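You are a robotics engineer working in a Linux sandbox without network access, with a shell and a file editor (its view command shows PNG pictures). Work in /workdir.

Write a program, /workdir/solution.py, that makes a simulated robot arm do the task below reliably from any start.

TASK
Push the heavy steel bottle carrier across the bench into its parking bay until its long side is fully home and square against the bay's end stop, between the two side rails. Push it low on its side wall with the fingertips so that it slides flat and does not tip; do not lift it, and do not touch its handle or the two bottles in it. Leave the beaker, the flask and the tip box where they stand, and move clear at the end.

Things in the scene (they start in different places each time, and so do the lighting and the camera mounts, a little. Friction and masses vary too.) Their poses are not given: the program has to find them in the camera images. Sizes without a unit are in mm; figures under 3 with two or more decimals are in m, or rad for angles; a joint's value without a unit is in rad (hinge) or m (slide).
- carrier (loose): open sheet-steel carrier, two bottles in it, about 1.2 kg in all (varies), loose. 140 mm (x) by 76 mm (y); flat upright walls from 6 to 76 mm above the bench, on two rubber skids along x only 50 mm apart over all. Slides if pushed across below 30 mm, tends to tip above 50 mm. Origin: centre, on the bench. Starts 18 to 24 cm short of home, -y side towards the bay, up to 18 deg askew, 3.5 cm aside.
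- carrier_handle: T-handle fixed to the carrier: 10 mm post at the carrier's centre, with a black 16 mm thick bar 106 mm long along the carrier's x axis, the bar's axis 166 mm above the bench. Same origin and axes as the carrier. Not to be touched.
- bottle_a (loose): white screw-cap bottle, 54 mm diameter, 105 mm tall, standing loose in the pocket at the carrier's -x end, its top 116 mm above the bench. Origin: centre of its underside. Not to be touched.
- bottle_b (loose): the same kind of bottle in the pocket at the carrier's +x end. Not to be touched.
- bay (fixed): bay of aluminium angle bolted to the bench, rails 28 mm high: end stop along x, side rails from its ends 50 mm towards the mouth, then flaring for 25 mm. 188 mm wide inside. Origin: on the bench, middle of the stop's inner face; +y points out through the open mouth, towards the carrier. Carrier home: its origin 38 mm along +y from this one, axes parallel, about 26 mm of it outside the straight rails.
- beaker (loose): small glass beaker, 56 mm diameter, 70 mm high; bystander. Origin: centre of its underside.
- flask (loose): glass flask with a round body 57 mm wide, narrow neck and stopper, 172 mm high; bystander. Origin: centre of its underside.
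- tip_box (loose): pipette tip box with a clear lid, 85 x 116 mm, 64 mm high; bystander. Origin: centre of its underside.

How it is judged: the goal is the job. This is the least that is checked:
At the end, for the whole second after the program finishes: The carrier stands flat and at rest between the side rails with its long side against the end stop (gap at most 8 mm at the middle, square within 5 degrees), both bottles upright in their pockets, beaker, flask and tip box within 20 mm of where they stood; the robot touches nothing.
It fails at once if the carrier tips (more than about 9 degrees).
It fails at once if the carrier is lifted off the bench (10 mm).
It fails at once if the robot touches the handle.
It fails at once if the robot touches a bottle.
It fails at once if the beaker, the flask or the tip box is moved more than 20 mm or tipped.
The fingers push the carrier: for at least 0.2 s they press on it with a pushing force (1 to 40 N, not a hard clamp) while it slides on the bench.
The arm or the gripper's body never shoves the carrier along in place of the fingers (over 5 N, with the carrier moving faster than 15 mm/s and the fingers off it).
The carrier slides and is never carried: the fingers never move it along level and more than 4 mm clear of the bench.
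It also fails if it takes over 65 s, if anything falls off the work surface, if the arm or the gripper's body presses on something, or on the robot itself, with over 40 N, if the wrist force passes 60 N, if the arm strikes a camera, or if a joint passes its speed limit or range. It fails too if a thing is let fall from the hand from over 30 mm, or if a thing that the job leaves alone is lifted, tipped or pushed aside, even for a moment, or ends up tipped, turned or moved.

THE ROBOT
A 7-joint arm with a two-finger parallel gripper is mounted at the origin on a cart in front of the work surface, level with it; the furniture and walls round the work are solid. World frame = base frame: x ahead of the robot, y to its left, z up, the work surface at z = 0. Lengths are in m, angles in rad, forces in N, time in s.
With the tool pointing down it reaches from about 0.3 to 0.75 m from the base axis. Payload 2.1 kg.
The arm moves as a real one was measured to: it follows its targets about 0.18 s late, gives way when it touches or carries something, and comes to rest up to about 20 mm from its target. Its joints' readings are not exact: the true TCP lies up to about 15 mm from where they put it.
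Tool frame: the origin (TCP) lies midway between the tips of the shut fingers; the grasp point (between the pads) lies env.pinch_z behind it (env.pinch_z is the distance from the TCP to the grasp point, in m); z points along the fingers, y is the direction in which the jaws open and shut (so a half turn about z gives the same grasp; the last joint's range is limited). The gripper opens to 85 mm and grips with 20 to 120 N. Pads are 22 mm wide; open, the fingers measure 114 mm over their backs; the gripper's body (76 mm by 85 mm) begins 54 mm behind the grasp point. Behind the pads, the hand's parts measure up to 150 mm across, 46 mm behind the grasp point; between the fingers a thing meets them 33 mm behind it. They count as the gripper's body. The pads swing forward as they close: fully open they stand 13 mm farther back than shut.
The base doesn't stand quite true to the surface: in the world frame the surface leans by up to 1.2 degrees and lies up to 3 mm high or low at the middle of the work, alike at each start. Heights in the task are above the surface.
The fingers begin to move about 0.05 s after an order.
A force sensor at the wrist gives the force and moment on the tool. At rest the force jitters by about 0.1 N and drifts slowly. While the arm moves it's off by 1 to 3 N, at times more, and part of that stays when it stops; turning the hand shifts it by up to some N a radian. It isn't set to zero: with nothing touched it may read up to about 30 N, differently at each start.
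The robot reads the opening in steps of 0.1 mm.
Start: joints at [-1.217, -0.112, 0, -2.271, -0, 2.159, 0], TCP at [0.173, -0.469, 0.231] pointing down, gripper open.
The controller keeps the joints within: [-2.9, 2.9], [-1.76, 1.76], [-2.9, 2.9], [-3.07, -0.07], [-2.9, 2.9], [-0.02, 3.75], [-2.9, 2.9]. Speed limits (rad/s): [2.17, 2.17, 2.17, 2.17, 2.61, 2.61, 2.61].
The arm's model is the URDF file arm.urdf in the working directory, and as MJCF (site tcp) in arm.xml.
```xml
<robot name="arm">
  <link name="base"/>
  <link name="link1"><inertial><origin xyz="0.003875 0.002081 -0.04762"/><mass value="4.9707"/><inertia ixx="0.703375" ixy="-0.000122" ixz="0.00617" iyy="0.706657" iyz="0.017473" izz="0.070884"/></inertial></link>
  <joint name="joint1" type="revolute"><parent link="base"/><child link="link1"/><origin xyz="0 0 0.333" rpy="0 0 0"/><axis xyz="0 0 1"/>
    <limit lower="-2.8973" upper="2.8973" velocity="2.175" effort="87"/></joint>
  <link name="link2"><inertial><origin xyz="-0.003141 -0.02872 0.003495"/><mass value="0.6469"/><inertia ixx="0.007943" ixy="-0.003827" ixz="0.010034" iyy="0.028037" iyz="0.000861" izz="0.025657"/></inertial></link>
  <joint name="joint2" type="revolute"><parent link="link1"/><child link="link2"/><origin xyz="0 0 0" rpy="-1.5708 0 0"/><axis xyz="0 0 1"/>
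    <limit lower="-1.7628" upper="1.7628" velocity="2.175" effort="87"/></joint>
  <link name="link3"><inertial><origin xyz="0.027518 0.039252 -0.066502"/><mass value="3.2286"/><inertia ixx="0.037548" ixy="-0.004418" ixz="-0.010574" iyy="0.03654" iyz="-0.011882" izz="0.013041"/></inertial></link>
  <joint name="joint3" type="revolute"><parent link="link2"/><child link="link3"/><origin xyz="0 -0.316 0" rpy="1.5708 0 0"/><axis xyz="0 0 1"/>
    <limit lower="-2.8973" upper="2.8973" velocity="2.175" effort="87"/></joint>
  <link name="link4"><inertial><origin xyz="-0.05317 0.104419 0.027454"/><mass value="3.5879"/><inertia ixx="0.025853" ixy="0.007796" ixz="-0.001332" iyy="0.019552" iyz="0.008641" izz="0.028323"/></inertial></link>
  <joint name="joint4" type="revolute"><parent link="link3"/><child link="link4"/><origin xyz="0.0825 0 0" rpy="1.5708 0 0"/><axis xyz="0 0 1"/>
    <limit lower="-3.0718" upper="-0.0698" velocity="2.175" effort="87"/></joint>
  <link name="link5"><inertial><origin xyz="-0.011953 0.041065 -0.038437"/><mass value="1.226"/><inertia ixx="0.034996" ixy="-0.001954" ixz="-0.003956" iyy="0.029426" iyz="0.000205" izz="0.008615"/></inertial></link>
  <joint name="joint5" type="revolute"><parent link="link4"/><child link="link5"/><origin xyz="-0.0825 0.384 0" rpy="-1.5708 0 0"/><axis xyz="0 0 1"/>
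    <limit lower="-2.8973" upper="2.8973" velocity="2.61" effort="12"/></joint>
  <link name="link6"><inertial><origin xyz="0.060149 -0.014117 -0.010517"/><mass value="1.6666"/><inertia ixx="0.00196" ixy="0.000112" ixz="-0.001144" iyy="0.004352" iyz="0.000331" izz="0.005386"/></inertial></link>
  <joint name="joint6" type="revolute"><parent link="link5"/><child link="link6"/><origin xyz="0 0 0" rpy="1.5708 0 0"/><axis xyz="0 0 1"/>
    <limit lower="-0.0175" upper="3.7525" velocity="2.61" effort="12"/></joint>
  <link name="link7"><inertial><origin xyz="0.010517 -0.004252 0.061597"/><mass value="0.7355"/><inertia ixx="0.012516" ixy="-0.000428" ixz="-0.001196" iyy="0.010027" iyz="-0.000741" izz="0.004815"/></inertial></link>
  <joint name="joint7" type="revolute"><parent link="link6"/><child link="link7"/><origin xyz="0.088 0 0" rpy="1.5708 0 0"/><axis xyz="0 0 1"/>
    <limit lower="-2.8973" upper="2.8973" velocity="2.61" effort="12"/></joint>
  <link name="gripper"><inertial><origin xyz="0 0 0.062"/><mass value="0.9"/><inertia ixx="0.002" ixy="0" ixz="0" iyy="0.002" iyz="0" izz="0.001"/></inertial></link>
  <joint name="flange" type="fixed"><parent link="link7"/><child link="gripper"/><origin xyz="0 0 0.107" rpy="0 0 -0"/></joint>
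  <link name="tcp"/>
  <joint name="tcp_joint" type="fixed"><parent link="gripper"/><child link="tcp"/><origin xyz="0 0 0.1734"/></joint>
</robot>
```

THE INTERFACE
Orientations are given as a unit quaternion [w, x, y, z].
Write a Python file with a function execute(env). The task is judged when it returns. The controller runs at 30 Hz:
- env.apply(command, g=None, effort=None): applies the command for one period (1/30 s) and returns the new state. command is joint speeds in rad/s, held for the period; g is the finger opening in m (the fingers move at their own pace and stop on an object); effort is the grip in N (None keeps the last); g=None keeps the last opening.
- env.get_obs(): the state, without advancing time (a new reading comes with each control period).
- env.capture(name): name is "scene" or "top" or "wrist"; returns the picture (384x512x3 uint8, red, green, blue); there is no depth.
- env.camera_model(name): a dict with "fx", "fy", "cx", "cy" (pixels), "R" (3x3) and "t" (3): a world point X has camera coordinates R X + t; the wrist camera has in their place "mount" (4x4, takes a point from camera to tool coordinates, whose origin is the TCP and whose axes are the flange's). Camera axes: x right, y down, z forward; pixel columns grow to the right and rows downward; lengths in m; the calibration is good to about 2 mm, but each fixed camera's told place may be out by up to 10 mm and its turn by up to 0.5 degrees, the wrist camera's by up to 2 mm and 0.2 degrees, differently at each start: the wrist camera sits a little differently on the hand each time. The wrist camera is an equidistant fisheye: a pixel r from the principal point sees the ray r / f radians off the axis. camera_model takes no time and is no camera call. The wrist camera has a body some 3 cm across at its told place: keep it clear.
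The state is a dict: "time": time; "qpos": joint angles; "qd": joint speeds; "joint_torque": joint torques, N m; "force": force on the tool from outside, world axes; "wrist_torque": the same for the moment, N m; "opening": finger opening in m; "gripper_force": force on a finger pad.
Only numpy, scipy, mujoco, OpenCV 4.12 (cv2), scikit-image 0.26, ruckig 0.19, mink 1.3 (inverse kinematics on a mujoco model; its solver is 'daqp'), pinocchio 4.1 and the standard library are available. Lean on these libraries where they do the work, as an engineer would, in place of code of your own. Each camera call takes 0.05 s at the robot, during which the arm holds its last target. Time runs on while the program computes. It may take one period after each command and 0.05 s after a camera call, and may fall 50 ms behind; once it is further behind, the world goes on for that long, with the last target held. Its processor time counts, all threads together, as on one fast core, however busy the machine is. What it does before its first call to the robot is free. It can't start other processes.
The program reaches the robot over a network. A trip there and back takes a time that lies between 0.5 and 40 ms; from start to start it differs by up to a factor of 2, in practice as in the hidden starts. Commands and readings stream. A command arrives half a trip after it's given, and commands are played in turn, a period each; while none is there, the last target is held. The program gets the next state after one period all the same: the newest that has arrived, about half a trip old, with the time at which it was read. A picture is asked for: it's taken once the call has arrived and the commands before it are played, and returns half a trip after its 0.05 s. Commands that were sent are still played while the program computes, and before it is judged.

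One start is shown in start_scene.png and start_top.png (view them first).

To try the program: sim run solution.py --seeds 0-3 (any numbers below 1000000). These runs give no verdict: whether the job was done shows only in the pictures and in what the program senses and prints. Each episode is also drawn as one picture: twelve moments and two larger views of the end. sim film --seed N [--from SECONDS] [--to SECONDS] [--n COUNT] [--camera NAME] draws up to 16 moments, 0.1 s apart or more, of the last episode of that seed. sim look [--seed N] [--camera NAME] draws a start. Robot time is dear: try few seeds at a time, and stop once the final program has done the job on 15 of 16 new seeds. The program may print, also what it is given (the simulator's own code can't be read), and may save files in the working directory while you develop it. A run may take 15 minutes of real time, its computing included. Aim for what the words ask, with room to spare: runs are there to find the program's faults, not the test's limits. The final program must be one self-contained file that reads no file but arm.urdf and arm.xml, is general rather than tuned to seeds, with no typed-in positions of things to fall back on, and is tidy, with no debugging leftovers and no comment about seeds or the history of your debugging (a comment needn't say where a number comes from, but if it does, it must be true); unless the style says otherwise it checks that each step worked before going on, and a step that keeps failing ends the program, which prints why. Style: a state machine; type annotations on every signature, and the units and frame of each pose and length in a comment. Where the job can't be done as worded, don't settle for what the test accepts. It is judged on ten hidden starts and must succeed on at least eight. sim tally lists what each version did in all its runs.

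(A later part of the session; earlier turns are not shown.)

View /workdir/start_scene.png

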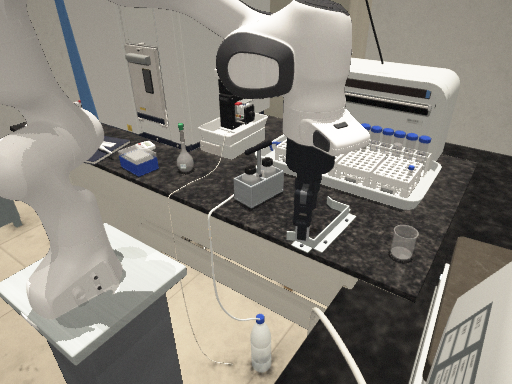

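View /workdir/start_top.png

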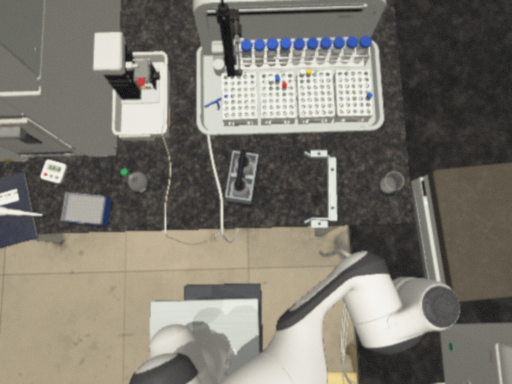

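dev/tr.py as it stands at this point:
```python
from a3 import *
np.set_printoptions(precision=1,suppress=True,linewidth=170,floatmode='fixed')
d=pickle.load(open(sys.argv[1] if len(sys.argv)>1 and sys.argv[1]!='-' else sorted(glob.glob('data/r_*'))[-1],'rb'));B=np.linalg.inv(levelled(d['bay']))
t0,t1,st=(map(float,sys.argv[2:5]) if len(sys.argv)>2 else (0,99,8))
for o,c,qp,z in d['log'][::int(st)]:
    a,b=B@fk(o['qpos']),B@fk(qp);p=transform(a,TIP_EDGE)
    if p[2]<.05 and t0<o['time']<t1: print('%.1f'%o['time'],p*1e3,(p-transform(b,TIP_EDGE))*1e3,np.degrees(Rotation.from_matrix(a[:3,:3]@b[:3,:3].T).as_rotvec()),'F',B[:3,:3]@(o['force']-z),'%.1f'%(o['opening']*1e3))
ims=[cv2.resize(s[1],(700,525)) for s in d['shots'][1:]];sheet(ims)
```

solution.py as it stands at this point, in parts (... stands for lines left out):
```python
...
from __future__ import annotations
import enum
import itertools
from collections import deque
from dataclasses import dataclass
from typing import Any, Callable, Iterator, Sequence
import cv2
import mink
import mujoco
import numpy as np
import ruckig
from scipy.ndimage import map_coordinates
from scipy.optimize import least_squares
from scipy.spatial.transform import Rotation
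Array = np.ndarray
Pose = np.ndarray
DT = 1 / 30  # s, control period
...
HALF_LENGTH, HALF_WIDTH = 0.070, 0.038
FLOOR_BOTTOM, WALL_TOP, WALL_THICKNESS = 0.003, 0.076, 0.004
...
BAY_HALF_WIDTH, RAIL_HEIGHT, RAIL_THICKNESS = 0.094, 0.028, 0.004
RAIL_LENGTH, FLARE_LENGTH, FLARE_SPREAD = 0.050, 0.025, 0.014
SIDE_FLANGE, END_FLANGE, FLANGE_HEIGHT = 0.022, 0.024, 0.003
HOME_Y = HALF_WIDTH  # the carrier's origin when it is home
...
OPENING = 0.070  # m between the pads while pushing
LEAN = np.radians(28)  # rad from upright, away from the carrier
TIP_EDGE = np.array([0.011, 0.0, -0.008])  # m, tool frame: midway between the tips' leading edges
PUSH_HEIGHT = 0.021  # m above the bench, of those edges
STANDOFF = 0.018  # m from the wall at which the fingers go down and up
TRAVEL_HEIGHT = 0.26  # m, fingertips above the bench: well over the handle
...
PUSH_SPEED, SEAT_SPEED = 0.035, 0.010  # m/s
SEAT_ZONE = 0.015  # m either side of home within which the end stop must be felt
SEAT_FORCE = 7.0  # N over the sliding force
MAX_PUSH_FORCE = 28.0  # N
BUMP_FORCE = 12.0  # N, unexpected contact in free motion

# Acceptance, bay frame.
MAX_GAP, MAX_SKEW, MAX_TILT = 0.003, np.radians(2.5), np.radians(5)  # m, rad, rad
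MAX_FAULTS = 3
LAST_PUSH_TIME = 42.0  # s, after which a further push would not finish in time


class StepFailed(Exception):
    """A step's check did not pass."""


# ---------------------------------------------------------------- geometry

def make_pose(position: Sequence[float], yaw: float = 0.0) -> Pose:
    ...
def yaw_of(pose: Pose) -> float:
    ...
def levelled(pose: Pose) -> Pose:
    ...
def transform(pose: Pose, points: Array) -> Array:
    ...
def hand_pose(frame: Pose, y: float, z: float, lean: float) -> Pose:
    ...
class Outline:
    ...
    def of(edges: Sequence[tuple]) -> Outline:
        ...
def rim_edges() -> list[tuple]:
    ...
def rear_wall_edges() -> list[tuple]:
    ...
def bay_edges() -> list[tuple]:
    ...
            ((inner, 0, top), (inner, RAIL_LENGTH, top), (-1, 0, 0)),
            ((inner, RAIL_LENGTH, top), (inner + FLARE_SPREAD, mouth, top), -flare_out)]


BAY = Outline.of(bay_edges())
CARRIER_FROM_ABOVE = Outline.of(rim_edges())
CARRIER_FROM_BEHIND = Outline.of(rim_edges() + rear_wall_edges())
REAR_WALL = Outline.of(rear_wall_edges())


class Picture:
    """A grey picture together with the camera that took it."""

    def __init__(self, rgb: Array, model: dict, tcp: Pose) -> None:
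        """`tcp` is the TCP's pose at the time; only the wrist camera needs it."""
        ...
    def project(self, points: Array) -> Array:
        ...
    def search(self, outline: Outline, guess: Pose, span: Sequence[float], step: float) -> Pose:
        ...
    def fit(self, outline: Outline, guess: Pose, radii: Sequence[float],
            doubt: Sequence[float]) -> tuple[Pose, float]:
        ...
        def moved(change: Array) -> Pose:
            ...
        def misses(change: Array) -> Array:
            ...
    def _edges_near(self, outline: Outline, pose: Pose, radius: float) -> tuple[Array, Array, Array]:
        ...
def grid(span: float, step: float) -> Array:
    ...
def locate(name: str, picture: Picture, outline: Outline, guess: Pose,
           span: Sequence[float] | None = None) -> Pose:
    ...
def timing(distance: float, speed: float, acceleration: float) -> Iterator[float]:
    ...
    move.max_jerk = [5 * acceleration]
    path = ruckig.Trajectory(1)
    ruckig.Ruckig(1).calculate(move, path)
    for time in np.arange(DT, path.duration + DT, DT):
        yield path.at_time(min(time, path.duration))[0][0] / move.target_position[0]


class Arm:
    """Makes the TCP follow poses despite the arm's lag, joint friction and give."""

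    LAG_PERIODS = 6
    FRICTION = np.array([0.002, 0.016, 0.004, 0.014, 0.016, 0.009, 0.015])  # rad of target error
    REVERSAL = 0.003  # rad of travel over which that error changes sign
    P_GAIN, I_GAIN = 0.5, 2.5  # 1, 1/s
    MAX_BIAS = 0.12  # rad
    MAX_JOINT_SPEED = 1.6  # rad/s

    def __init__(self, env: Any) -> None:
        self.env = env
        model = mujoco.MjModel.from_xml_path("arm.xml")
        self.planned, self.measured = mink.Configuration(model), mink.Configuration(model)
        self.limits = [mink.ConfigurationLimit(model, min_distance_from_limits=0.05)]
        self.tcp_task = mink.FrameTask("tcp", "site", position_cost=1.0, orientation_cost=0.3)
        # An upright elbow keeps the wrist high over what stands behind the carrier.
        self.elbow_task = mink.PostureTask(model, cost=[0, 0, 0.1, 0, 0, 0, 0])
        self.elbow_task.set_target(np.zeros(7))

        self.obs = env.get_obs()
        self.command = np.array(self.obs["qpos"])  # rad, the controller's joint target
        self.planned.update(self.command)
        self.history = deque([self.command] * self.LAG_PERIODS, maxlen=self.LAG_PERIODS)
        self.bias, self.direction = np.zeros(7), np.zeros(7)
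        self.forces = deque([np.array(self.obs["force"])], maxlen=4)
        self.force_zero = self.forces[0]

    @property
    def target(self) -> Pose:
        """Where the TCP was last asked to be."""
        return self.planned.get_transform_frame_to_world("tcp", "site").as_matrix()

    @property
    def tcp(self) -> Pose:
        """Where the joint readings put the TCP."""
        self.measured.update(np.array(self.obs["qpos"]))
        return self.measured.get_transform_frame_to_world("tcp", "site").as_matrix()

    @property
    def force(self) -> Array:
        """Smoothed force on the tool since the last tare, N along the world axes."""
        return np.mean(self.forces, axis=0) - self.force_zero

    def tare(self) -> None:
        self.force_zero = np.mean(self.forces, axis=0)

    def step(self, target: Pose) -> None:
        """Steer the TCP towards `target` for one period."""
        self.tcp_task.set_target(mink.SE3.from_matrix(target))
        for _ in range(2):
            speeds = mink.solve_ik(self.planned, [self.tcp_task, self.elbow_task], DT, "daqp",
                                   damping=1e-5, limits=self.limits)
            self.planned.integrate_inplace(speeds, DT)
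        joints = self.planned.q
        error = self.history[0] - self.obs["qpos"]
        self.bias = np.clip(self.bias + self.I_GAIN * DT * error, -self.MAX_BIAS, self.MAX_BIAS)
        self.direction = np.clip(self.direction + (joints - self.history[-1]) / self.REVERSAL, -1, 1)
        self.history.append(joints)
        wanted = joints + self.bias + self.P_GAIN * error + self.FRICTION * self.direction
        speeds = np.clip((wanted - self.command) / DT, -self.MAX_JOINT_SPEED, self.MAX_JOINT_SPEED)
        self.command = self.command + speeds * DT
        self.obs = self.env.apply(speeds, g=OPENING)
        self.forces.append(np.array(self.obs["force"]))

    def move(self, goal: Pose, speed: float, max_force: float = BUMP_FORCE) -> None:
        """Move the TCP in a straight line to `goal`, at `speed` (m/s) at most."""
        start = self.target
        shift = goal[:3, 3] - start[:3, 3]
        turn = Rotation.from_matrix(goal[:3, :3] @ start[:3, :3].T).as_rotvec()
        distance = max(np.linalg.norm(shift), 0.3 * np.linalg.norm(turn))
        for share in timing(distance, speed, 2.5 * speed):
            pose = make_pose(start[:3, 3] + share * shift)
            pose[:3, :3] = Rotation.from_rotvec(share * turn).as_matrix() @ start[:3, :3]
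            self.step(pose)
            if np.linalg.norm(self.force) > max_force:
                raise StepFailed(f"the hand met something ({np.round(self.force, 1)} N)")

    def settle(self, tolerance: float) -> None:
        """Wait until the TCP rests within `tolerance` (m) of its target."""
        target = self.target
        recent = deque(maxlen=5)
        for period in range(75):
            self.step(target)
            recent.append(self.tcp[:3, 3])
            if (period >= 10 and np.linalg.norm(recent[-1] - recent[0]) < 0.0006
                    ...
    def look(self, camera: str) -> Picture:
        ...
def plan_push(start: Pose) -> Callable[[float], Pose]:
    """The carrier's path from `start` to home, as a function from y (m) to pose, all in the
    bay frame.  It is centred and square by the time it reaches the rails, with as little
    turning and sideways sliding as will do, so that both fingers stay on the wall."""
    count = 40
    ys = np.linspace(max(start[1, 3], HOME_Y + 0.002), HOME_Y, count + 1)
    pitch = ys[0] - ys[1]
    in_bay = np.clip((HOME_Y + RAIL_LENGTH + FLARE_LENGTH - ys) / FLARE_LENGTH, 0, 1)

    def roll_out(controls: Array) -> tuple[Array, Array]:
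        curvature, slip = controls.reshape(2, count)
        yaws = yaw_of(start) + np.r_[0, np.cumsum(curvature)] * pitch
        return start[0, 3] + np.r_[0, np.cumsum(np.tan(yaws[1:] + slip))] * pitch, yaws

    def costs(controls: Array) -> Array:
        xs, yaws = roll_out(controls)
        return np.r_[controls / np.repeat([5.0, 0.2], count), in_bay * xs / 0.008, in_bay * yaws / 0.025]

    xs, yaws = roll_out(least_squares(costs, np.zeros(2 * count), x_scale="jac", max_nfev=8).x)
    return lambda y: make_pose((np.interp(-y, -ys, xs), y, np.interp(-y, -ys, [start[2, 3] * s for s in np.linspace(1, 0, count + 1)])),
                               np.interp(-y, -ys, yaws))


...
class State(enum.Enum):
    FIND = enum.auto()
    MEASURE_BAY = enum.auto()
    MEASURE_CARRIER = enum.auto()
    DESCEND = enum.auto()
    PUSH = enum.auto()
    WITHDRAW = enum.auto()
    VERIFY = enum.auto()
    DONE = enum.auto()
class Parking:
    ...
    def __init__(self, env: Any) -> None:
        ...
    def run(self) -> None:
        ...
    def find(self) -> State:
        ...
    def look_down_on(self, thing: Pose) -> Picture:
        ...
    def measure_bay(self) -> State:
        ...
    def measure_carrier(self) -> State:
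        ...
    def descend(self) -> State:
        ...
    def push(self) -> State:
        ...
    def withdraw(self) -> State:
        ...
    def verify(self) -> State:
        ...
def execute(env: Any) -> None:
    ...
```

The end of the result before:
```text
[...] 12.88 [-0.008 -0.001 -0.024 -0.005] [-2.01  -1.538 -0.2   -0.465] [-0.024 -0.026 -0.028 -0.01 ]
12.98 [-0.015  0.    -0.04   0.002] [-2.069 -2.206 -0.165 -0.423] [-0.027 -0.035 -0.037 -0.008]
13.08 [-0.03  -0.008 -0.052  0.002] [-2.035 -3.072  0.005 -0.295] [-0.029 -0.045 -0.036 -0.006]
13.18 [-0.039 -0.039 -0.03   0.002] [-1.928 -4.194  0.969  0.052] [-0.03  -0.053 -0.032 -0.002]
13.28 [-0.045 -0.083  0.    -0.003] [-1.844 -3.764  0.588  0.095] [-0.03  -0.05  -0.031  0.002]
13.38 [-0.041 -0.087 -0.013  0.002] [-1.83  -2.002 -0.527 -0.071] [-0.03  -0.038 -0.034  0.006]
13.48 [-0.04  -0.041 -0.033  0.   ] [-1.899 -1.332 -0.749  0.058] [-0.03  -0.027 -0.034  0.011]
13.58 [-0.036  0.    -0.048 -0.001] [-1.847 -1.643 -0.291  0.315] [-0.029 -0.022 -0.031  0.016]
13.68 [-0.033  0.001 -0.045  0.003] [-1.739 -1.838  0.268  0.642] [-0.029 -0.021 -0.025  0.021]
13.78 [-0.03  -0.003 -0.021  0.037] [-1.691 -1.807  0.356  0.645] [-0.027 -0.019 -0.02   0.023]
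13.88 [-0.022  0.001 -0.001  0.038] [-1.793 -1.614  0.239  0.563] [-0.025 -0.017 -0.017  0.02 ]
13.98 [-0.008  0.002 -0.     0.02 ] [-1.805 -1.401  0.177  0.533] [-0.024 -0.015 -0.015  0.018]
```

```bash
cd /workdir; python - <<'E'
s=open('solution.py').read()
a=s.index("class Arm:");b=s.index("    def move(self")
new='''class Arm:
    """Makes the TCP follow poses despite the arm's lag, joint friction and give."""

    # The servo acts as a spring at each joint and one at the TCP; fitted to logged torques.
    JOINT_STIFFNESS = np.array([65.0, 50, 55, 26, 25, 30, 14])  # N m / rad
    TCP_STIFFNESS = np.array([325.0, 325, 325, 0, 0, 0])  # N / m, N m / rad
    FRICTION = np.array([0.9, 1.15, 0.7, 1.1, 0.85, 0.58, 0.5])  # N m
    REVERSAL = 0.002  # rad of travel over which the friction changes sign
    LAG_PERIODS = 6
    P_GAIN, I_GAIN = 1.5, 2.5  # 1, 1/s
    MAX_BIAS = 0.15  # rad
    MAX_JOINT_SPEED = 1.6  # rad/s

    def __init__(self, env: Any) -> None:
        self.env = env
        model = mujoco.MjModel.from_xml_path("arm.xml")
        self.planned, self.measured = mink.Configuration(model), mink.Configuration(model)
        self.limits = [mink.ConfigurationLimit(model, min_distance_from_limits=0.05)]
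        self.tcp_task = mink.FrameTask("tcp", "site", position_cost=1.0, orientation_cost=0.3)
        # An upright elbow keeps the wrist high over what stands behind the carrier.
        self.elbow_task = mink.PostureTask(model, cost=[0, 0, 0.1, 0, 0, 0, 0])
        self.elbow_task.set_target(np.zeros(7))

        self.obs = env.get_obs()
        self.command = np.array(self.obs["qpos"])  # rad, the servo's joint target
        self.history = deque(maxlen=self.LAG_PERIODS)  # rad, the latest planned joints
        self.forces = deque([np.array(self.obs["force"])], maxlen=4)
        self.bias = np.zeros(7)  # rad, integral of the joint error
        self.tare()
        self.relax()

    @property
    def target(self) -> Pose:
        """Where the TCP was last asked to be."""
        return self.planned.get_transform_frame_to_world("tcp", "site").as_matrix()

    @property
    def tcp(self) -> Pose:
        """Where the joint readings put the TCP."""
        self.measured.update(np.array(self.obs["qpos"]))
        return self.measured.get_transform_frame_to_world("tcp", "site").as_matrix()

    @property
    def force(self) -> Array:
        """Smoothed force on the tool since the last tare, N along the world axes."""
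        return np.mean(self.forces, axis=0) - self.force_zero

    def tare(self) -> None:
        """Take the present state as that of a hand that touches nothing."""
        self.force_zero = np.mean(self.forces, axis=0)
        self.free_bias = self.bias

    def relax(self) -> None:
        """Stop pressing: carry on from where the arm is, not from where it was asked to be."""
        self.planned.update(np.array(self.obs["qpos"]))
        self.history.extend([self.planned.q] * self.LAG_PERIODS)
        self.bias, self.direction = self.free_bias, np.zeros(7)

    def step(self, target: Pose) -> None:
        """Steer the TCP towards `target` for one period."""
        self.tcp_task.set_target(mink.SE3.from_matrix(target))
        for _ in range(2):
            speeds = mink.solve_ik(self.planned, [self.tcp_task, self.elbow_task], DT, "daqp",
                                   damping=1e-5, limits=self.limits)
            self.planned.integrate_inplace(speeds, DT)
        joints = self.planned.q
        error = self.history[0] - self.obs["qpos"]
        self.bias = np.clip(self.bias + self.I_GAIN * DT * error, -self.MAX_BIAS, self.MAX_BIAS)
        self.direction = np.clip(self.direction + (joints - self.history[-1]) / self.REVERSAL, -1, 1)
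        self.history.append(joints)
        jacobian = self.planned.get_frame_jacobian("tcp", "site")
        stiffness = np.diag(self.JOINT_STIFFNESS) + jacobian.T * self.TCP_STIFFNESS @ jacobian
        friction = np.linalg.solve(stiffness, self.FRICTION * self.direction)
        wanted = joints + self.bias + self.P_GAIN * error + friction
        speeds = np.clip((wanted - self.command) / DT, -self.MAX_JOINT_SPEED, self.MAX_JOINT_SPEED)
        self.command = self.command + speeds * DT
        self.obs = self.env.apply(speeds, g=OPENING)
        self.forces.append(np.array(self.obs["force"]))

'''
open('solution.py','w').write(s[:a]+new+s[b:])
E
cat > dev/sur.py <<'E'
import sys;sys.path[:0]=['.']
from solution import *
import solution as S
class Sur:
    def __init__(s,q0,delay=.04,fs=1.):
        s.m=mujoco.MjModel.from_xml_path('arm.xml');s.m.opt.gravity[:]=0;s.m.opt.timestep=1/900;s.m.opt.integrator=3;s.d=mujoco.MjData(s.m);s.d.qpos[:]=q0
        s.m.dof_solimp[:,:2]=.99;s.m.dof_solref[:,0]=.004;s.m.dof_damping[:]=[8.5,6.5,6.4,2.9,2.5,1.7,1]
        s.c=np.array(q0,float);s.q=deque([s.c]*(int(delay*900)+1));s.fs=fs;s.log=[];mujoco.mj_forward(s.m,s.d)
    def get_obs(s): return dict(time=s.d.time,qpos=s.d.qpos.copy(),force=np.zeros(3))
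    def apply(s,v,g=None):
        s.c=s.c+v/30;J=np.zeros((3,7))
        for i in range(30):
            s.q.append(s.c);e=s.q.popleft()-s.d.qpos;mujoco.mj_jacSite(s.m,s.d,J,None,0)
            s.m.dof_frictionloss[:]=s.fs*Arm.FRICTION*(1+np.array([.1,.7,.1,.1,0,0,0])*np.exp(-(s.d.qvel/.03)**2))
            s.d.qfrc_applied[:]=Arm.JOINT_STIFFNESS*e+J.T@(325*J@e-33*J@s.d.qvel)+[.8,1.3,.4,-1.1,-.1,0,0];mujoco.mj_step(s.m,s.d)
        s.log.append((s.d.site_xpos[0].copy(),s.arm.target[:3,3]));return s.get_obs()
if __name__=='__main__':
  for P,I,R in [(.5,2.5,.003),(1,2.5,.002),(1.5,2.5,.002),(1.5,1.5,.002),(1.5,4,.002),(1.5,2.5,.0007),(2.2,2.5,.002),(3,3,.002)]:
    Arm.P_GAIN,Arm.I_GAIN,Arm.REVERSAL=P,I,R;out=[]
    for c,dl,fs in [(make_pose((.49,-.157,0),-.36),.03,1),(make_pose((.43,-.12,0),.2),.06,1),(make_pose((.55,-.2,0),0),.09,1.2),(make_pose((.5,-.1,0),.1),.09,.7)]:
        e=Sur([-1.217,-.112,0,-2.271,0,2.159,0],dl,fs);a=e.arm=Arm(e)
        try:
            a.move(hand_pose(c,-.085,.26,0),.25);a.settle(.01);a.move(hand_pose(c,.078,.14,LEAN),.2);a.settle(.01);n0=len(e.log)
            a.move(hand_pose(c,.056,.021,LEAN),.06);a.settle(.004);n=len(e.log);a.move(hand_pose(c,.03,.021,LEAN),.02)
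            L=np.array(e.log);er=(L[6:,0]-L[:-6,1])*1e3
            out.append('t%.1f desc%4.1f low%4.1f appr z%4.1f..%4.1f'%(e.d.time,abs(er[n0-6:n-6]).max(),(L[n0:,0,2].min()-L[-1,1,2])*1e3,er[n-6:,2].min(),er[n-6:,2].max()))
        except StepFailed as x: out.append(str(x))
    print(P,I,R,' | '.join(out))
E
python dev/sur.py
```

```text
0.5 2.5 0.003 t9.4 desc 3.6 low-2.3 appr z-2.3.. 1.4 | t9.5 desc 4.4 low-1.6 appr z-1.6.. 1.6 | t10.3 desc 6.4 low-1.6 appr z-1.2.. 0.4 | t9.9 desc 5.6 low-1.6 appr z-1.1..-0.4
1 2.5 0.002 t9.4 desc 3.2 low-1.1 appr z-1.1.. 1.2 | t9.5 desc 3.9 low-1.4 appr z-1.4.. 1.3 | t10.2 desc 5.0 low-2.7 appr z-1.3..-0.3 | t10.3 desc 6.5 low-0.6 appr z-0.6.. 0.0
1.5 2.5 0.002 t9.4 desc 2.8 low-1.0 appr z-1.0.. 1.2 | t9.5 desc 4.4 low-1.5 appr z-1.5.. 1.0 | t11.8 desc13.1 low-12.3 appr z-0.5.. 0.7 | the arm did not settle at its target
1.5 1.5 0.002 t9.4 desc 2.9 low-0.7 appr z-0.7.. 1.3 | t9.5 desc 3.5 low-0.5 appr z-0.5.. 1.1 | t10.8 desc 9.6 low-9.4 appr z-3.0..-0.4 | t11.1 desc 8.6 low-8.1 appr z-1.9..-0.2
1.5 4 0.002 t9.5 desc 4.0 low-1.4 appr z-1.4.. 1.6 | t9.9 desc 4.9 low-1.6 appr z-1.3.. 1.2 | the arm did not settle at its target | the arm did not settle at its target
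1.5 2.5 0.0007 t9.4 desc 3.0 low-1.3 appr z-1.3.. 1.4 | t9.5 desc 4.2 low-1.4 appr z-1.4.. 0.8 | t11.0 desc10.1 low-9.1 appr z-1.7.. 2.4 | the arm did not settle at its target
2.2 2.5 0.002 t9.4 desc 3.6 low-1.1 appr z-1.1.. 2.7 | the arm did not settle at its target | the arm did not settle at its target | the arm did not settle at its target
3 3 0.002 t9.9 desc 7.3 low-3.5 appr z-1.1.. 2.5 | the arm did not settle at its target | the arm did not settle at its target | the arm did not settle at its target
```

```bash
cd /workdir; python - <<'E'
s=open('solution.py').read()
s=s.replace("P_GAIN, I_GAIN = 1.5, 2.5","P_GAIN, I_GAIN = 0.8, 2.3")
a=s.index("# Push.\n");b=s.index("class StepFailed")
s=s[:a]+'''# Push.
PUSH_SPEED, SEAT_SPEED = 0.030, 0.008  # m/s
SEAT_ZONE = 0.015  # m either side of home within which the end stop must be felt
SLIDING_FORCE = 9.0  # N, assumed until it has been measured
SEAT_FORCE = 7.0  # N over the sliding force
MIN_PUSH_FORCE, MAX_PUSH_FORCE = 1.5, 30.0  # N
HOLD_DOWN = 1.5  # N with which the fingers' friction should bear down on the wall
GIVE, MAX_GIVE, GIVE_TIME = 0.002, 0.005, 1.2  # m/N, m, s: the push height yields to that force
BUMP_FORCE = 12.0  # N, unexpected contact in free motion

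# Acceptance, bay frame.
MAX_GAP, MAX_SKEW = 0.004, np.radians(2.5)  # m, rad
MAX_FAULTS = 3
LAST_APPROACH_TIME = 42.0  # s, after which a further push would not finish in time


'''+s[b:]
s=s.replace('REAR_WALL = Outline.of(rear_wall_edges())\n','')
a=s.index("    return lambda y: make_pose((np.interp");
s=s[:a]+'''    zs = np.linspace(start[2, 3], 0, count + 1)

    def pose_at(y: float) -> Pose:
        x, z, yaw = (np.interp(-y, -ys, values) for values in (xs, zs, yaws))
        return make_pose((x, y, z), yaw)

    return pose_at


# ----------------------------------------------------------- state machine

class State(enum.Enum):
    FIND = enum.auto()
    MEASURE_BAY = enum.auto()
    MEASURE_CARRIER = enum.auto()
    APPROACH = enum.auto()
    PUSH = enum.auto()
    WITHDRAW = enum.auto()
    VERIFY = enum.auto()
    DONE = enum.auto()


class Parking:
    """The task.  Each state's method returns the next state or raises StepFailed."""

    def __init__(self, env: Any) -> None:
        self.arm = Arm(env)
        self.bay: Pose | None = None
        self.carrier: Pose | None = None
        self.lean_shift = np.zeros(3)  # m, world: how things seem to move when the hand leans
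        self.sliding_force = SLIDING_FORCE  # N
        self.faults = 0

    def run(self) -> None:
        # For each state: its method, and the state to go on with if it fails.
        steps = {State.FIND: (self.find, State.FIND),
                 State.MEASURE_BAY: (self.measure_bay, State.MEASURE_BAY),
                 State.MEASURE_CARRIER: (self.measure_carrier, State.MEASURE_CARRIER),
                 State.APPROACH: (self.approach, State.WITHDRAW),
                 State.PUSH: (self.push, State.WITHDRAW),
                 State.WITHDRAW: (self.withdraw, State.WITHDRAW),
                 State.VERIFY: (self.verify, State.VERIFY)}
        state = State.FIND
        while state is not State.DONE:
            time = self.arm.obs["time"]
            # Giving up waits for one try at taking the hand away from the carrier.
            if self.faults >= MAX_FAULTS + (state is State.WITHDRAW):
                print(f"Giving up before {state.name}: {self.faults} steps have failed.")
                return
            if state is State.APPROACH and time > LAST_APPROACH_TIME:
                print("Giving up: there is no time for another push.")
                return
            print(f"[{time:4.1f} s] {state.name}")
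            action, fallback = steps[state]
            try:
                state = action()
            except StepFailed as failure:
                print(f"{state.name} failed: {failure}")
                self.arm.relax()
                self.faults += 1
                state = fallback
        print("The carrier is home.")

    def find(self) -> State:
        """Search the arm's reach for the bay, and the ground before its mouth for the carrier."""
        picture = self.arm.look("top")
        middle_of_reach = make_pose((0.525, 0, 0))
        self.bay = locate("bay", picture, BAY, middle_of_reach, (0.225, 0.65, 0, 0.55))
        self.carrier = locate("carrier", picture, CARRIER_FROM_ABOVE,
                              self.bay @ make_pose((0, HOME_Y + 0.21, 0)), (0.06, 0.055, 0, 0.42))
        return State.MEASURE_BAY

    def measure_bay(self) -> State:
        """Measure the bay with the wrist camera; the same correction serves for the carrier."""
        picture = self._look_down_on(self.bay @ make_pose((0, HOME_Y, 0)))
        bay = levelled(locate("bay", picture, BAY, self.bay, (0.045, 0.045, 0.018, 0.07)))
        self.carrier = bay @ np.linalg.inv(self.bay) @ self.carrier
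        self.bay = bay
        return State.MEASURE_CARRIER

    def measure_carrier(self) -> State:
        picture = self._look_down_on(self.carrier)
        self.carrier = levelled(locate("carrier", picture, CARRIER_FROM_ABOVE, self.carrier,
                                       (0.035, 0.035, 0.012, 0.2)))
        return State.APPROACH

    def approach(self) -> State:
        """Lean the hand, measure the carrier again from close behind, and lower the fingers."""
        arm = self.arm
        arm.move(self._behind_wall(0.03, 0.22), 0.25)
        arm.move(self._behind_wall(0.04, 0.14), 0.15)
        arm.settle(0.01)
        picture = arm.look("wrist")
        rim = locate("carrier", picture, CARRIER_FROM_ABOVE, self.carrier, (0.015, 0.015, 0.009, 0.035))
        carrier = levelled(locate("carrier", picture, CARRIER_FROM_BEHIND, rim))
        shift = carrier[:3, 3] - self.carrier[:3, 3]
        if np.linalg.norm(shift) > 0.02:
            raise StepFailed("the two views of the carrier disagree")
        self.carrier, self.lean_shift = carrier, shift

        arm.tare()
        arm.move(self._behind_wall(STANDOFF, PUSH_HEIGHT), 0.06, 7.0)
        arm.settle(0.004)
        if np.linalg.norm(arm.force) > 5.0:
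            raise StepFailed("the fingers rest on something")
        return State.PUSH

    def push(self) -> State:
        """Slide the carrier along the planned path until the end stop pushes back."""
        arm = self.arm
        arm.tare()
        bay = make_pose(self.lean_shift) @ self.bay
        to_bay = np.linalg.inv(bay)
        start = to_bay @ self.carrier
        path = plan_push(start)
        y, standoff = start[1, 3], STANDOFF  # m: the carrier's aim in the bay frame, the tips' lead-in
        speed, give = 0.0, 0.0  # m/s, m upwards
        resistances = deque(maxlen=30)  # N, while the carrier slides freely
        while y > HOME_Y - 2 * SEAT_ZONE:
            limit = np.clip(0.7 * (y + standoff - HOME_Y - 0.005), SEAT_SPEED, PUSH_SPEED)
            if y > start[1, 3] - 0.015:  # meet the wall and take up the load gently
                limit = min(limit, PUSH_SPEED / 2)
            speed = min(limit, speed + 0.04 * DT)
            if standoff > 0:
                standoff -= speed * DT
            else:
                y -= speed * DT
            self.carrier = bay @ path(y)
            arm.step(self._behind_wall(standoff, PUSH_HEIGHT + give))

            force = arm.force
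            resistance = force @ self.carrier[:3, 1]
            to_go = transform(to_bay @ arm.tcp, TIP_EDGE)[1] - HALF_WIDTH - HOME_Y
            if standoff <= 0:
                give += (GIVE * (force[2] - HOLD_DOWN) - give) * DT / GIVE_TIME
                give = np.clip(give, -MAX_GIVE, MAX_GIVE)
            if np.linalg.norm(force) > MAX_PUSH_FORCE:
                raise StepFailed(f"the carrier is blocked {1000 * to_go:.0f} mm short of home")
            if to_go < SEAT_ZONE and resistance > self.sliding_force + SEAT_FORCE:
                print(f"end stop felt: {resistance:.1f} N, after sliding at {self.sliding_force:.1f} N")
                return State.WITHDRAW
            if SEAT_ZONE < to_go < start[1, 3] - HOME_Y - 0.015:
                resistances.append(resistance)
                if len(resistances) == resistances.maxlen:
                    if max(resistances) < MIN_PUSH_FORCE:
                        raise StepFailed("the fingers have lost the carrier")
                    self.sliding_force = float(np.median(resistances))
        raise StepFailed("no end stop was felt")

    def withdraw(self) -> State:
        """Back off the wall, then rise clear of the handle."""
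        arm = self.arm
        arm.relax()
        back = self.carrier[:3, 1]
        arm.move(make_pose(0.025 * back) @ arm.target, 0.04, MAX_PUSH_FORCE + 10)
        rise = self.carrier[2, 3] + TRAVEL_HEIGHT - arm.target[2, 3]
        arm.move(make_pose(0.015 * back + [0, 0, rise]) @ arm.target, 0.2)
        in_bay = (np.linalg.inv(self.bay) @ self.carrier)[1, 3] < HOME_Y + SEAT_ZONE
        return State.VERIFY if in_bay else State.MEASURE_CARRIER

    def verify(self) -> State:
        """Measure carrier and bay in one picture, and push again if the carrier is not home."""
        home = self.bay @ make_pose((0, HOME_Y, 0))
        picture = self._look_down_on(home)
        self.bay = levelled(locate("bay", picture, BAY, self.bay, (0.01, 0.01, 0.006, 0.035)))
        self.carrier = levelled(locate("carrier", picture, CARRIER_FROM_ABOVE, home,
                                       (0.035, 0.035, 0.009, 0.2)))
        parked = np.linalg.inv(self.bay) @ self.carrier
        aside, gap, skew = parked[0, 3], parked[1, 3] - HOME_Y, yaw_of(parked)
        print(f"gap {1000 * gap:.1f} mm, skew {np.degrees(skew):.1f} deg, {1000 * aside:.1f} mm off centre")
        between_rails = abs(aside) < BAY_HALF_WIDTH - HALF_LENGTH + 0.003
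        if between_rails and abs(gap) < MAX_GAP and abs(skew) < MAX_SKEW:
            return State.DONE
        print("VERIFY failed: the carrier is not home")
        self.faults += 1
        return State.APPROACH

    def _look_down_on(self, spot: Pose) -> Picture:
        """Wrist picture from straight above `spot`; after a fault, from a little to one side."""
        self.arm.move(hand_pose(spot, -0.085 + 0.012 * self.faults, TRAVEL_HEIGHT, 0.0), 0.25)
        self.arm.settle(0.01)
        self.arm.tare()
        return self.arm.look("wrist")

    def _behind_wall(self, distance: float, height: float) -> Pose:
        """TCP pose with the tip edges `distance` m behind the rear wall, `height` m above the bench."""
        return hand_pose(self.carrier, HALF_WIDTH + distance, height, LEAN)


def execute(env: Any) -> None:
    Parking(env).run()
'''
open('solution.py','w').write(s)
E
cat > dev/touch.py <<'E'

_push=Parking.push
def _touch(s,base,name):
    a=s.arm;a.tare()
    for i in range(200):
        a.step(make_pose((0,0,-i*.0002))@base)
        if a.force[2]>3.5: break
    print('TOUCH',name,'tip edge height',transform(a.tcp,TIP_EDGE)[2]-s.carrier[2,3],a.force);a.look('wrist');a.relax()
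    a.move(base,.03,30);a.settle(.004)
def _p(s):
    b=s.arm.target;_touch(s,b,'bench')
    if HOSE:
        a=s.arm;a.move(make_pose((0,0,.015))@b,.04);h=make_pose((0,HOSE,0))@b;a.move(make_pose((0,0,.015))@h,.04);a.move(make_pose((0,0,.005))@h,.04);_touch(s,a.target,'hose')
        a.move(make_pose((0,0,.015))@h,.04);a.move(make_pose((0,0,.015))@b,.04);a.move(b,.04);a.settle(.004)
    return _push(s)
Parking.push=_p
E
(cat solution.py dev/tail.py dev/touch.py; echo HOSE=0) > dev/logged.py; sim run dev/logged.py --seeds 3; python dev/tr.py
```

View /workdir/pics/o.png

```text
seed 3: ran (33.39 s, 1.02 s of it while the program computed)
  peaks (forces smoothed over 0.04 s; joint_speed as a share of its limit): {'wrist_N': 17.11, 'joint_speed': 0.58}
  printed:
    [ 0.0 s] FIND
    bay: at [ 0.4645 -0.4566 -0.    ] m, yaw 1.5 deg, 99% of its outline seen
    carrier: at [ 0.4317 -0.2126  0.    ] m, yaw -9.9 deg, 67% of its outline seen
    [ 0.1 s] MEASURE_BAY
    bay: at [ 0.4672 -0.4619  0.0022] m, yaw -0.1 deg, 85% of its outline seen
    [ 2.5 s] MEASURE_CARRIER
    carrier: at [ 0.4375 -0.2146  0.0046] m, yaw -11.9 deg, 77% of its outline seen
    [ 4.6 s] APPROACH
    carrier: at [ 0.4375 -0.2075  0.0057] m, yaw -11.5 deg, 70% of its outline seen
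    carrier: at [ 0.4376 -0.2074  0.0058] m, yaw -11.4 deg, 72% of its outline seen
    [10.7 s] PUSH
    TOUCH bench tip edge height 0.008248013318262143 [-1.85042589  1.35763185  3.59510533]
    end stop felt: 15.4 N, after sliding at 8.1 N
    [27.0 s] WITHDRAW
    [30.1 s] VERIFY
    bay: at [ 0.4672 -0.4619  0.0015] m, yaw -0.2 deg, 99% of its outline seen
    carrier: at [ 0.4637 -0.423   0.0017] m, yaw -0.2 deg, 75% of its outline seen
    gap 0.9 mm, skew -0.0 deg, -3.6 mm off centre
    The carrier is home.
    /workdir/data/r_1799223864152.pkl
seed 3 drawn, picture: /workdir/pics/film_9_3.png
1 run
9.8 [-17.9 311.2  46.2] [ 1.0  0.5 10.0] [-0.1 -0.0 -0.3] F [0.3 0.2 0.3] 70.0
10.1 [-18.9 309.3  31.6] [ 0.3 -0.2  5.2] [-0.0  0.0 -0.2] F [ 0.1  0.3 -0.4] 70.0
10.3 [-18.7 308.6  24.1] [ 0.6 -0.7 -1.1] [ 0.0  0.1 -0.2] F [-0.2 -0.1 -0.2] 70.0
10.6 [-18.3 308.6  24.1] [ 1.0 -0.7 -1.2] [-0.0  0.0 -0.1] F [-0.5 -0.2  0.1] 70.0
10.9 [-18.2 308.6  24.1] [ 1.1 -0.8 -0.1] [-0.0  0.0 -0.1] F [ 0.1 -0.1 -0.1] 70.0
11.2 [-17.9 308.5  24.2] [ 1.4 -0.8  1.5] [-0.1 -0.0 -0.0] F [ 0.3 -0.1  0.1] 70.0
11.4 [-18.0 308.7  23.3] [ 1.4 -0.7  2.2] [-0.1 -0.1 -0.0] F [ 0.3 -0.1  0.1] 70.0
11.7 [-18.9 309.3  20.5] [ 0.4 -0.1  1.0] [-0.0 -0.0 -0.0] F [ 0.1  0.1 -0.2] 70.0
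11.9 [-19.0 309.2  19.5] [ 0.3 -0.1  1.6] [-0.0 -0.0  0.0] F [ 0.5  0.1 -0.2] 70.0
12.2 [-19.7 309.3  17.4] [-0.4 -0.0  1.2] [-0.0 -0.0 -0.0] F [-0.0 -0.1  0.2] 70.0
12.5 [-20.2 309.5  15.8] [-0.8  0.2  1.1] [ 0.0  0.0 -0.0] F [0.2 0.1 0.0] 70.0
12.8 [-20.5 309.4  14.4] [-1.1  0.1  1.3] [ 0.0  0.0 -0.0] F [ 0.2 -0.4  0.1] 70.0
13.0 [-20.0 309.4  12.7] [-0.6  0.0  1.2] [ 0.0  0.0 -0.0] F [-0.7  0.8  2.3] 70.0
13.3 [-19.9 309.3  12.6] [-0.6 -0.0  2.7] [-0.1 -0.0 -0.0] F [-1.8  1.2  3.3] 70.0
13.6 [-19.9 309.3  12.5] [ 0.0  0.0 -0.5] [-0.0 -0.0 -0.0] F [-2.9  1.8  3.9] 70.0
13.9 [-19.5 310.0  13.7] [ 0.2  0.7 -3.8] [ 0.3  0.0 -0.1] F [-0.1 -0.1 -0.2] 70.0
14.1 [-17.4 309.5  18.6] [ 2.1  0.1 -4.8] [ 0.1 -0.1  0.2] F [-0.4  0.3 -0.1] 70.0
14.4 [-17.7 310.2  25.0] [ 1.7  0.8 -0.2] [ 0.0 -0.1  0.2] F [ 0.3 -0.1 -0.0] 70.0
14.7 [-19.1 310.2  25.8] [0.3 0.9 0.5] [ 0.0 -0.0  0.1] F [ 0.2  0.1 -0.2] 70.0
14.9 [-19.1 310.2  25.8] [0.3 1.1 0.5] [ 0.0 -0.0  0.1] F [ 0.1 -0.0  0.2] 70.0
15.2 [-19.7 309.7  25.6] [0.2 3.3 0.3] [0.0 0.2 0.4] F [0.4 0.2 0.3] 70.0
15.5 [-21.0 303.6  25.1] [-0.3  1.1 -0.2] [-0.2  0.3  1.1] F [ 0.3  0.1 -0.1] 70.0
15.7 [-21.4 300.8  25.0] [ 0.0  2.2 -0.3] [-0.1  0.2  0.7] F [ 0.7 -0.0  0.2] 70.0
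16.0 [-22.6 297.2  25.0] [-0.3  2.5 -0.3] [-0.1  0.1  0.3] F [ 0.7 -0.2  0.1] 70.0
16.3 [-23.1 293.2  25.0] [-0.1  2.4 -0.2] [ 0.0  0.1 -0.1] F [0.4 0.1 0.6] 70.0
16.5 [-23.0 291.7  24.9] [ 1.2  4.7 -0.0] [ 0.0 -0.0 -1.0] F [-0.6  3.0  1.9] 70.0
16.8 [-23.0 292.4  25.1] [ 2.2  9.3 -0.2] [ 0.3 -0.4 -0.9] F [-0.1  8.1  2.9] 70.0
17.1 [-25.1 286.3  24.9] [ 1.1  7.1 -0.8] [ 0.2 -0.1 -0.8] F [-0.7  8.5  3.4] 70.0
17.3 [-25.7 281.7  24.9] [ 1.3  6.6 -1.0] [ 0.3 -0.1 -0.8] F [-0.1  7.4  1.4] 70.0
17.6 [-26.5 276.2  24.9] [ 1.5  7.7 -0.7] [ 0.2 -0.1 -1.2] F [-0.1  8.1  1.3] 70.0
17.9 [-27.8 267.1  24.8] [ 1.0  6.6 -0.5] [ 0.2 -0.1 -1.3] F [-0.6  8.1  0.9] 70.0
18.1 [-28.9 258.7  24.7] [ 0.1  6.1 -0.3] [ 0.1 -0.0 -1.2] F [-0.1  6.7  1.4] 70.0
18.4 [-29.6 249.8  24.7] [-0.8  5.3 -0.1] [ 0.0  0.1 -1.0] F [-0.6  6.6 -0.7] 70.0
18.7 [-30.5 241.1  24.6] [-2.2  4.6  0.8] [-0.0  0.1 -1.0] F [-0.6  7.3  0.2] 70.0
18.9 [-29.7 233.2  24.4] [-2.4  4.8  0.8] [-0.2  0.1 -0.9] F [-1.6  7.4  2.1] 70.0
19.2 [-28.6 224.9  24.3] [-2.5  4.6  0.5] [-0.1  0.1 -0.6] F [-1.4  7.4  1.5] 70.0
19.5 [-27.1 217.4  24.2] [-2.5  5.1  0.2] [-0.1  0.1 -0.5] F [-1.9  7.9  1.7] 70.0
19.7 [-25.2 208.9  24.1] [-2.4  4.7  0.0] [-0.0  0.1 -0.2] F [-1.9  7.6  2.0] 70.0
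20.0 [-23.2 201.3  24.1] [-2.4  5.0 -0.1] [-0.0  0.1 -0.0] F [-2.3  8.2  1.9] 70.0
20.3 [-20.7 192.1  24.0] [-2.0  3.9  0.0] [ 0.1 -0.3 -0.6] F [-0.8  6.9  0.6] 70.0
20.5 [-18.5 183.5  23.9] [-2.1  3.2  0.4] [ 0.3 -0.2 -0.8] F [-1.6  7.6  1.9] 70.0
20.8 [-17.1 178.8  23.9] [-3.0  6.5  0.1] [ 0.2 -0.2 -0.0] F [-2.5  8.1  2.0] 70.0
21.1 [-13.5 168.3  23.8] [-1.7  3.9 -0.1] [-0.0 -0.0  0.3] F [-2.4  7.5  1.5] 70.0
21.3 [-11.1 161.9  23.8] [-1.7  5.4 -0.2] [ 0.0 -0.0  0.7] F [-1.9  8.0  0.7] 70.0
21.6 [ -8.4 153.2  23.7] [-1.2  4.6  0.0] [ 0.0 -0.0  0.8] F [-1.8  7.8  1.7] 70.0
21.9 [ -6.1 145.3  23.6] [-0.7  4.7  0.0] [-0.0 -0.0  0.6] F [-0.7  7.4  1.3] 70.0
22.1 [ -4.5 137.6  23.6] [-0.2  5.0  0.2] [-0.0 -0.1  0.2] F [-0.6  7.5  1.0] 70.0
22.4 [ -3.6 128.8  23.5] [-0.0  3.8  0.4] [-0.1 -0.1 -0.0] F [-0.8  7.9  1.0] 70.0
22.7 [ -3.3 121.4  23.4] [-0.2  2.7  0.4] [-0.1 -0.1 -0.2] F [-0.2  7.8  2.0] 70.0
22.9 [ -3.2 115.8  23.4] [-0.4  2.4  0.4] [ 0.0 -0.1 -0.1] F [0.1 7.7 1.8] 70.0
23.2 [ -3.0 111.4  23.3] [-0.3  2.4  0.4] [-0.0 -0.1 -0.1] F [0.0 8.1 1.6] 70.0
23.5 [ -2.8 107.2  23.3] [-0.3  1.7  0.3] [-0.0 -0.0 -0.1] F [-0.2  8.2  1.4] 70.0
23.7 [ -2.6 104.0  23.3] [-0.2  1.5  0.2] [-0.0 -0.0 -0.1] F [-0.1  8.3  2.1] 70.0
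24.0 [ -2.5 101.3  23.3] [-0.2  1.3  0.1] [-0.0 -0.0 -0.0] F [-0.1  8.2  1.7] 70.0
24.3 [-2.4 98.8 23.2] [-0.1  0.9  0.0] [-0.0 -0.0 -0.0] F [-0.3  8.4  1.6] 70.0
24.5 [-2.3 97.0 23.2] [-0.1  1.2 -0.0] [-0.0 -0.0 -0.0] F [-0.0  8.2  1.9] 70.0
24.8 [-2.2 94.7 23.2] [-0.1  1.1 -0.1] [-0.0 -0.0 -0.0] F [-0.2  7.9  1.6] 70.0
25.1 [-2.2 92.7 23.2] [-0.1  1.3 -0.0] [-0.0 -0.0 -0.0] F [0.1 8.2 1.6] 70.0
25.3 [-2.1 90.6 23.2] [-0.1  1.3  0.0] [-0.0 -0.0  0.0] F [0.0 7.9 1.9] 70.0
25.6 [-2.1 88.5 23.2] [-0.0  1.2  0.0] [-0.0 -0.0  0.0] F [-0.1  8.0  1.5] 70.0
25.9 [-2.0 86.5 23.1] [-0.0  1.4  0.0] [-0.0 -0.0  0.0] F [-0.0  7.7  1.7] 70.0
26.1 [-2.0 84.2 23.1] [-0.0  1.3  0.1] [-0.0 -0.0  0.0] F [0.2 8.5 1.7] 70.0
26.4 [-2.0 83.8 23.1] [-0.0  3.0 -0.3] [0.1 0.0 0.0] F [-0.9 10.2  3.4] 70.0
26.7 [-2.0 83.7 23.1] [-0.0  5.0 -1.0] [0.2 0.0 0.0] F [-1.6 12.6  4.6] 70.0
26.9 [-2.2 83.0 23.1] [-0.2  6.5 -1.8] [0.3 0.1 0.2] F [-2.8 15.2  4.7] 70.0
27.2 [-1.8 84.0 22.9] [ 0.5  0.4 -0.2] [ 0.3 -0.2 -0.4] F [-1.1  3.1  1.3] 70.0
27.5 [-2.4 84.8 23.1] [-0.1 -5.0  0.0] [ 0.2 -0.4 -0.8] F [ 0.4  0.1 -0.1] 70.0
27.7 [-2.3 92.3 22.4] [-0.0 -7.9 -0.6] [-0.4  0.3  0.9] F [ 0.3 -0.1  0.3] 70.0
28.0 [ -1.3 103.2  23.6] [ 0.9 -3.8  0.5] [-0.4  0.1  0.6] F [ 0.5  0.3 -0.2] 70.0
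28.3 [ -3.1 106.6  23.7] [-0.8 -1.3  0.6] [-0.3  0.1  0.5] F [-0.1 -0.0  0.3] 70.0
28.5 [ -3.0 108.9  23.5] [ -0.8   0.3 -10.4] [ 0.5 -0.1 -0.6] F [ 0.2  0.3 -0.4] 70.0
28.8 [ -0.3 107.0  41.9] [  2.0  -4.1 -34.4] [ 0.2 -0.0 -0.3] F [ 0.0  0.2 -0.0] 70.0
```

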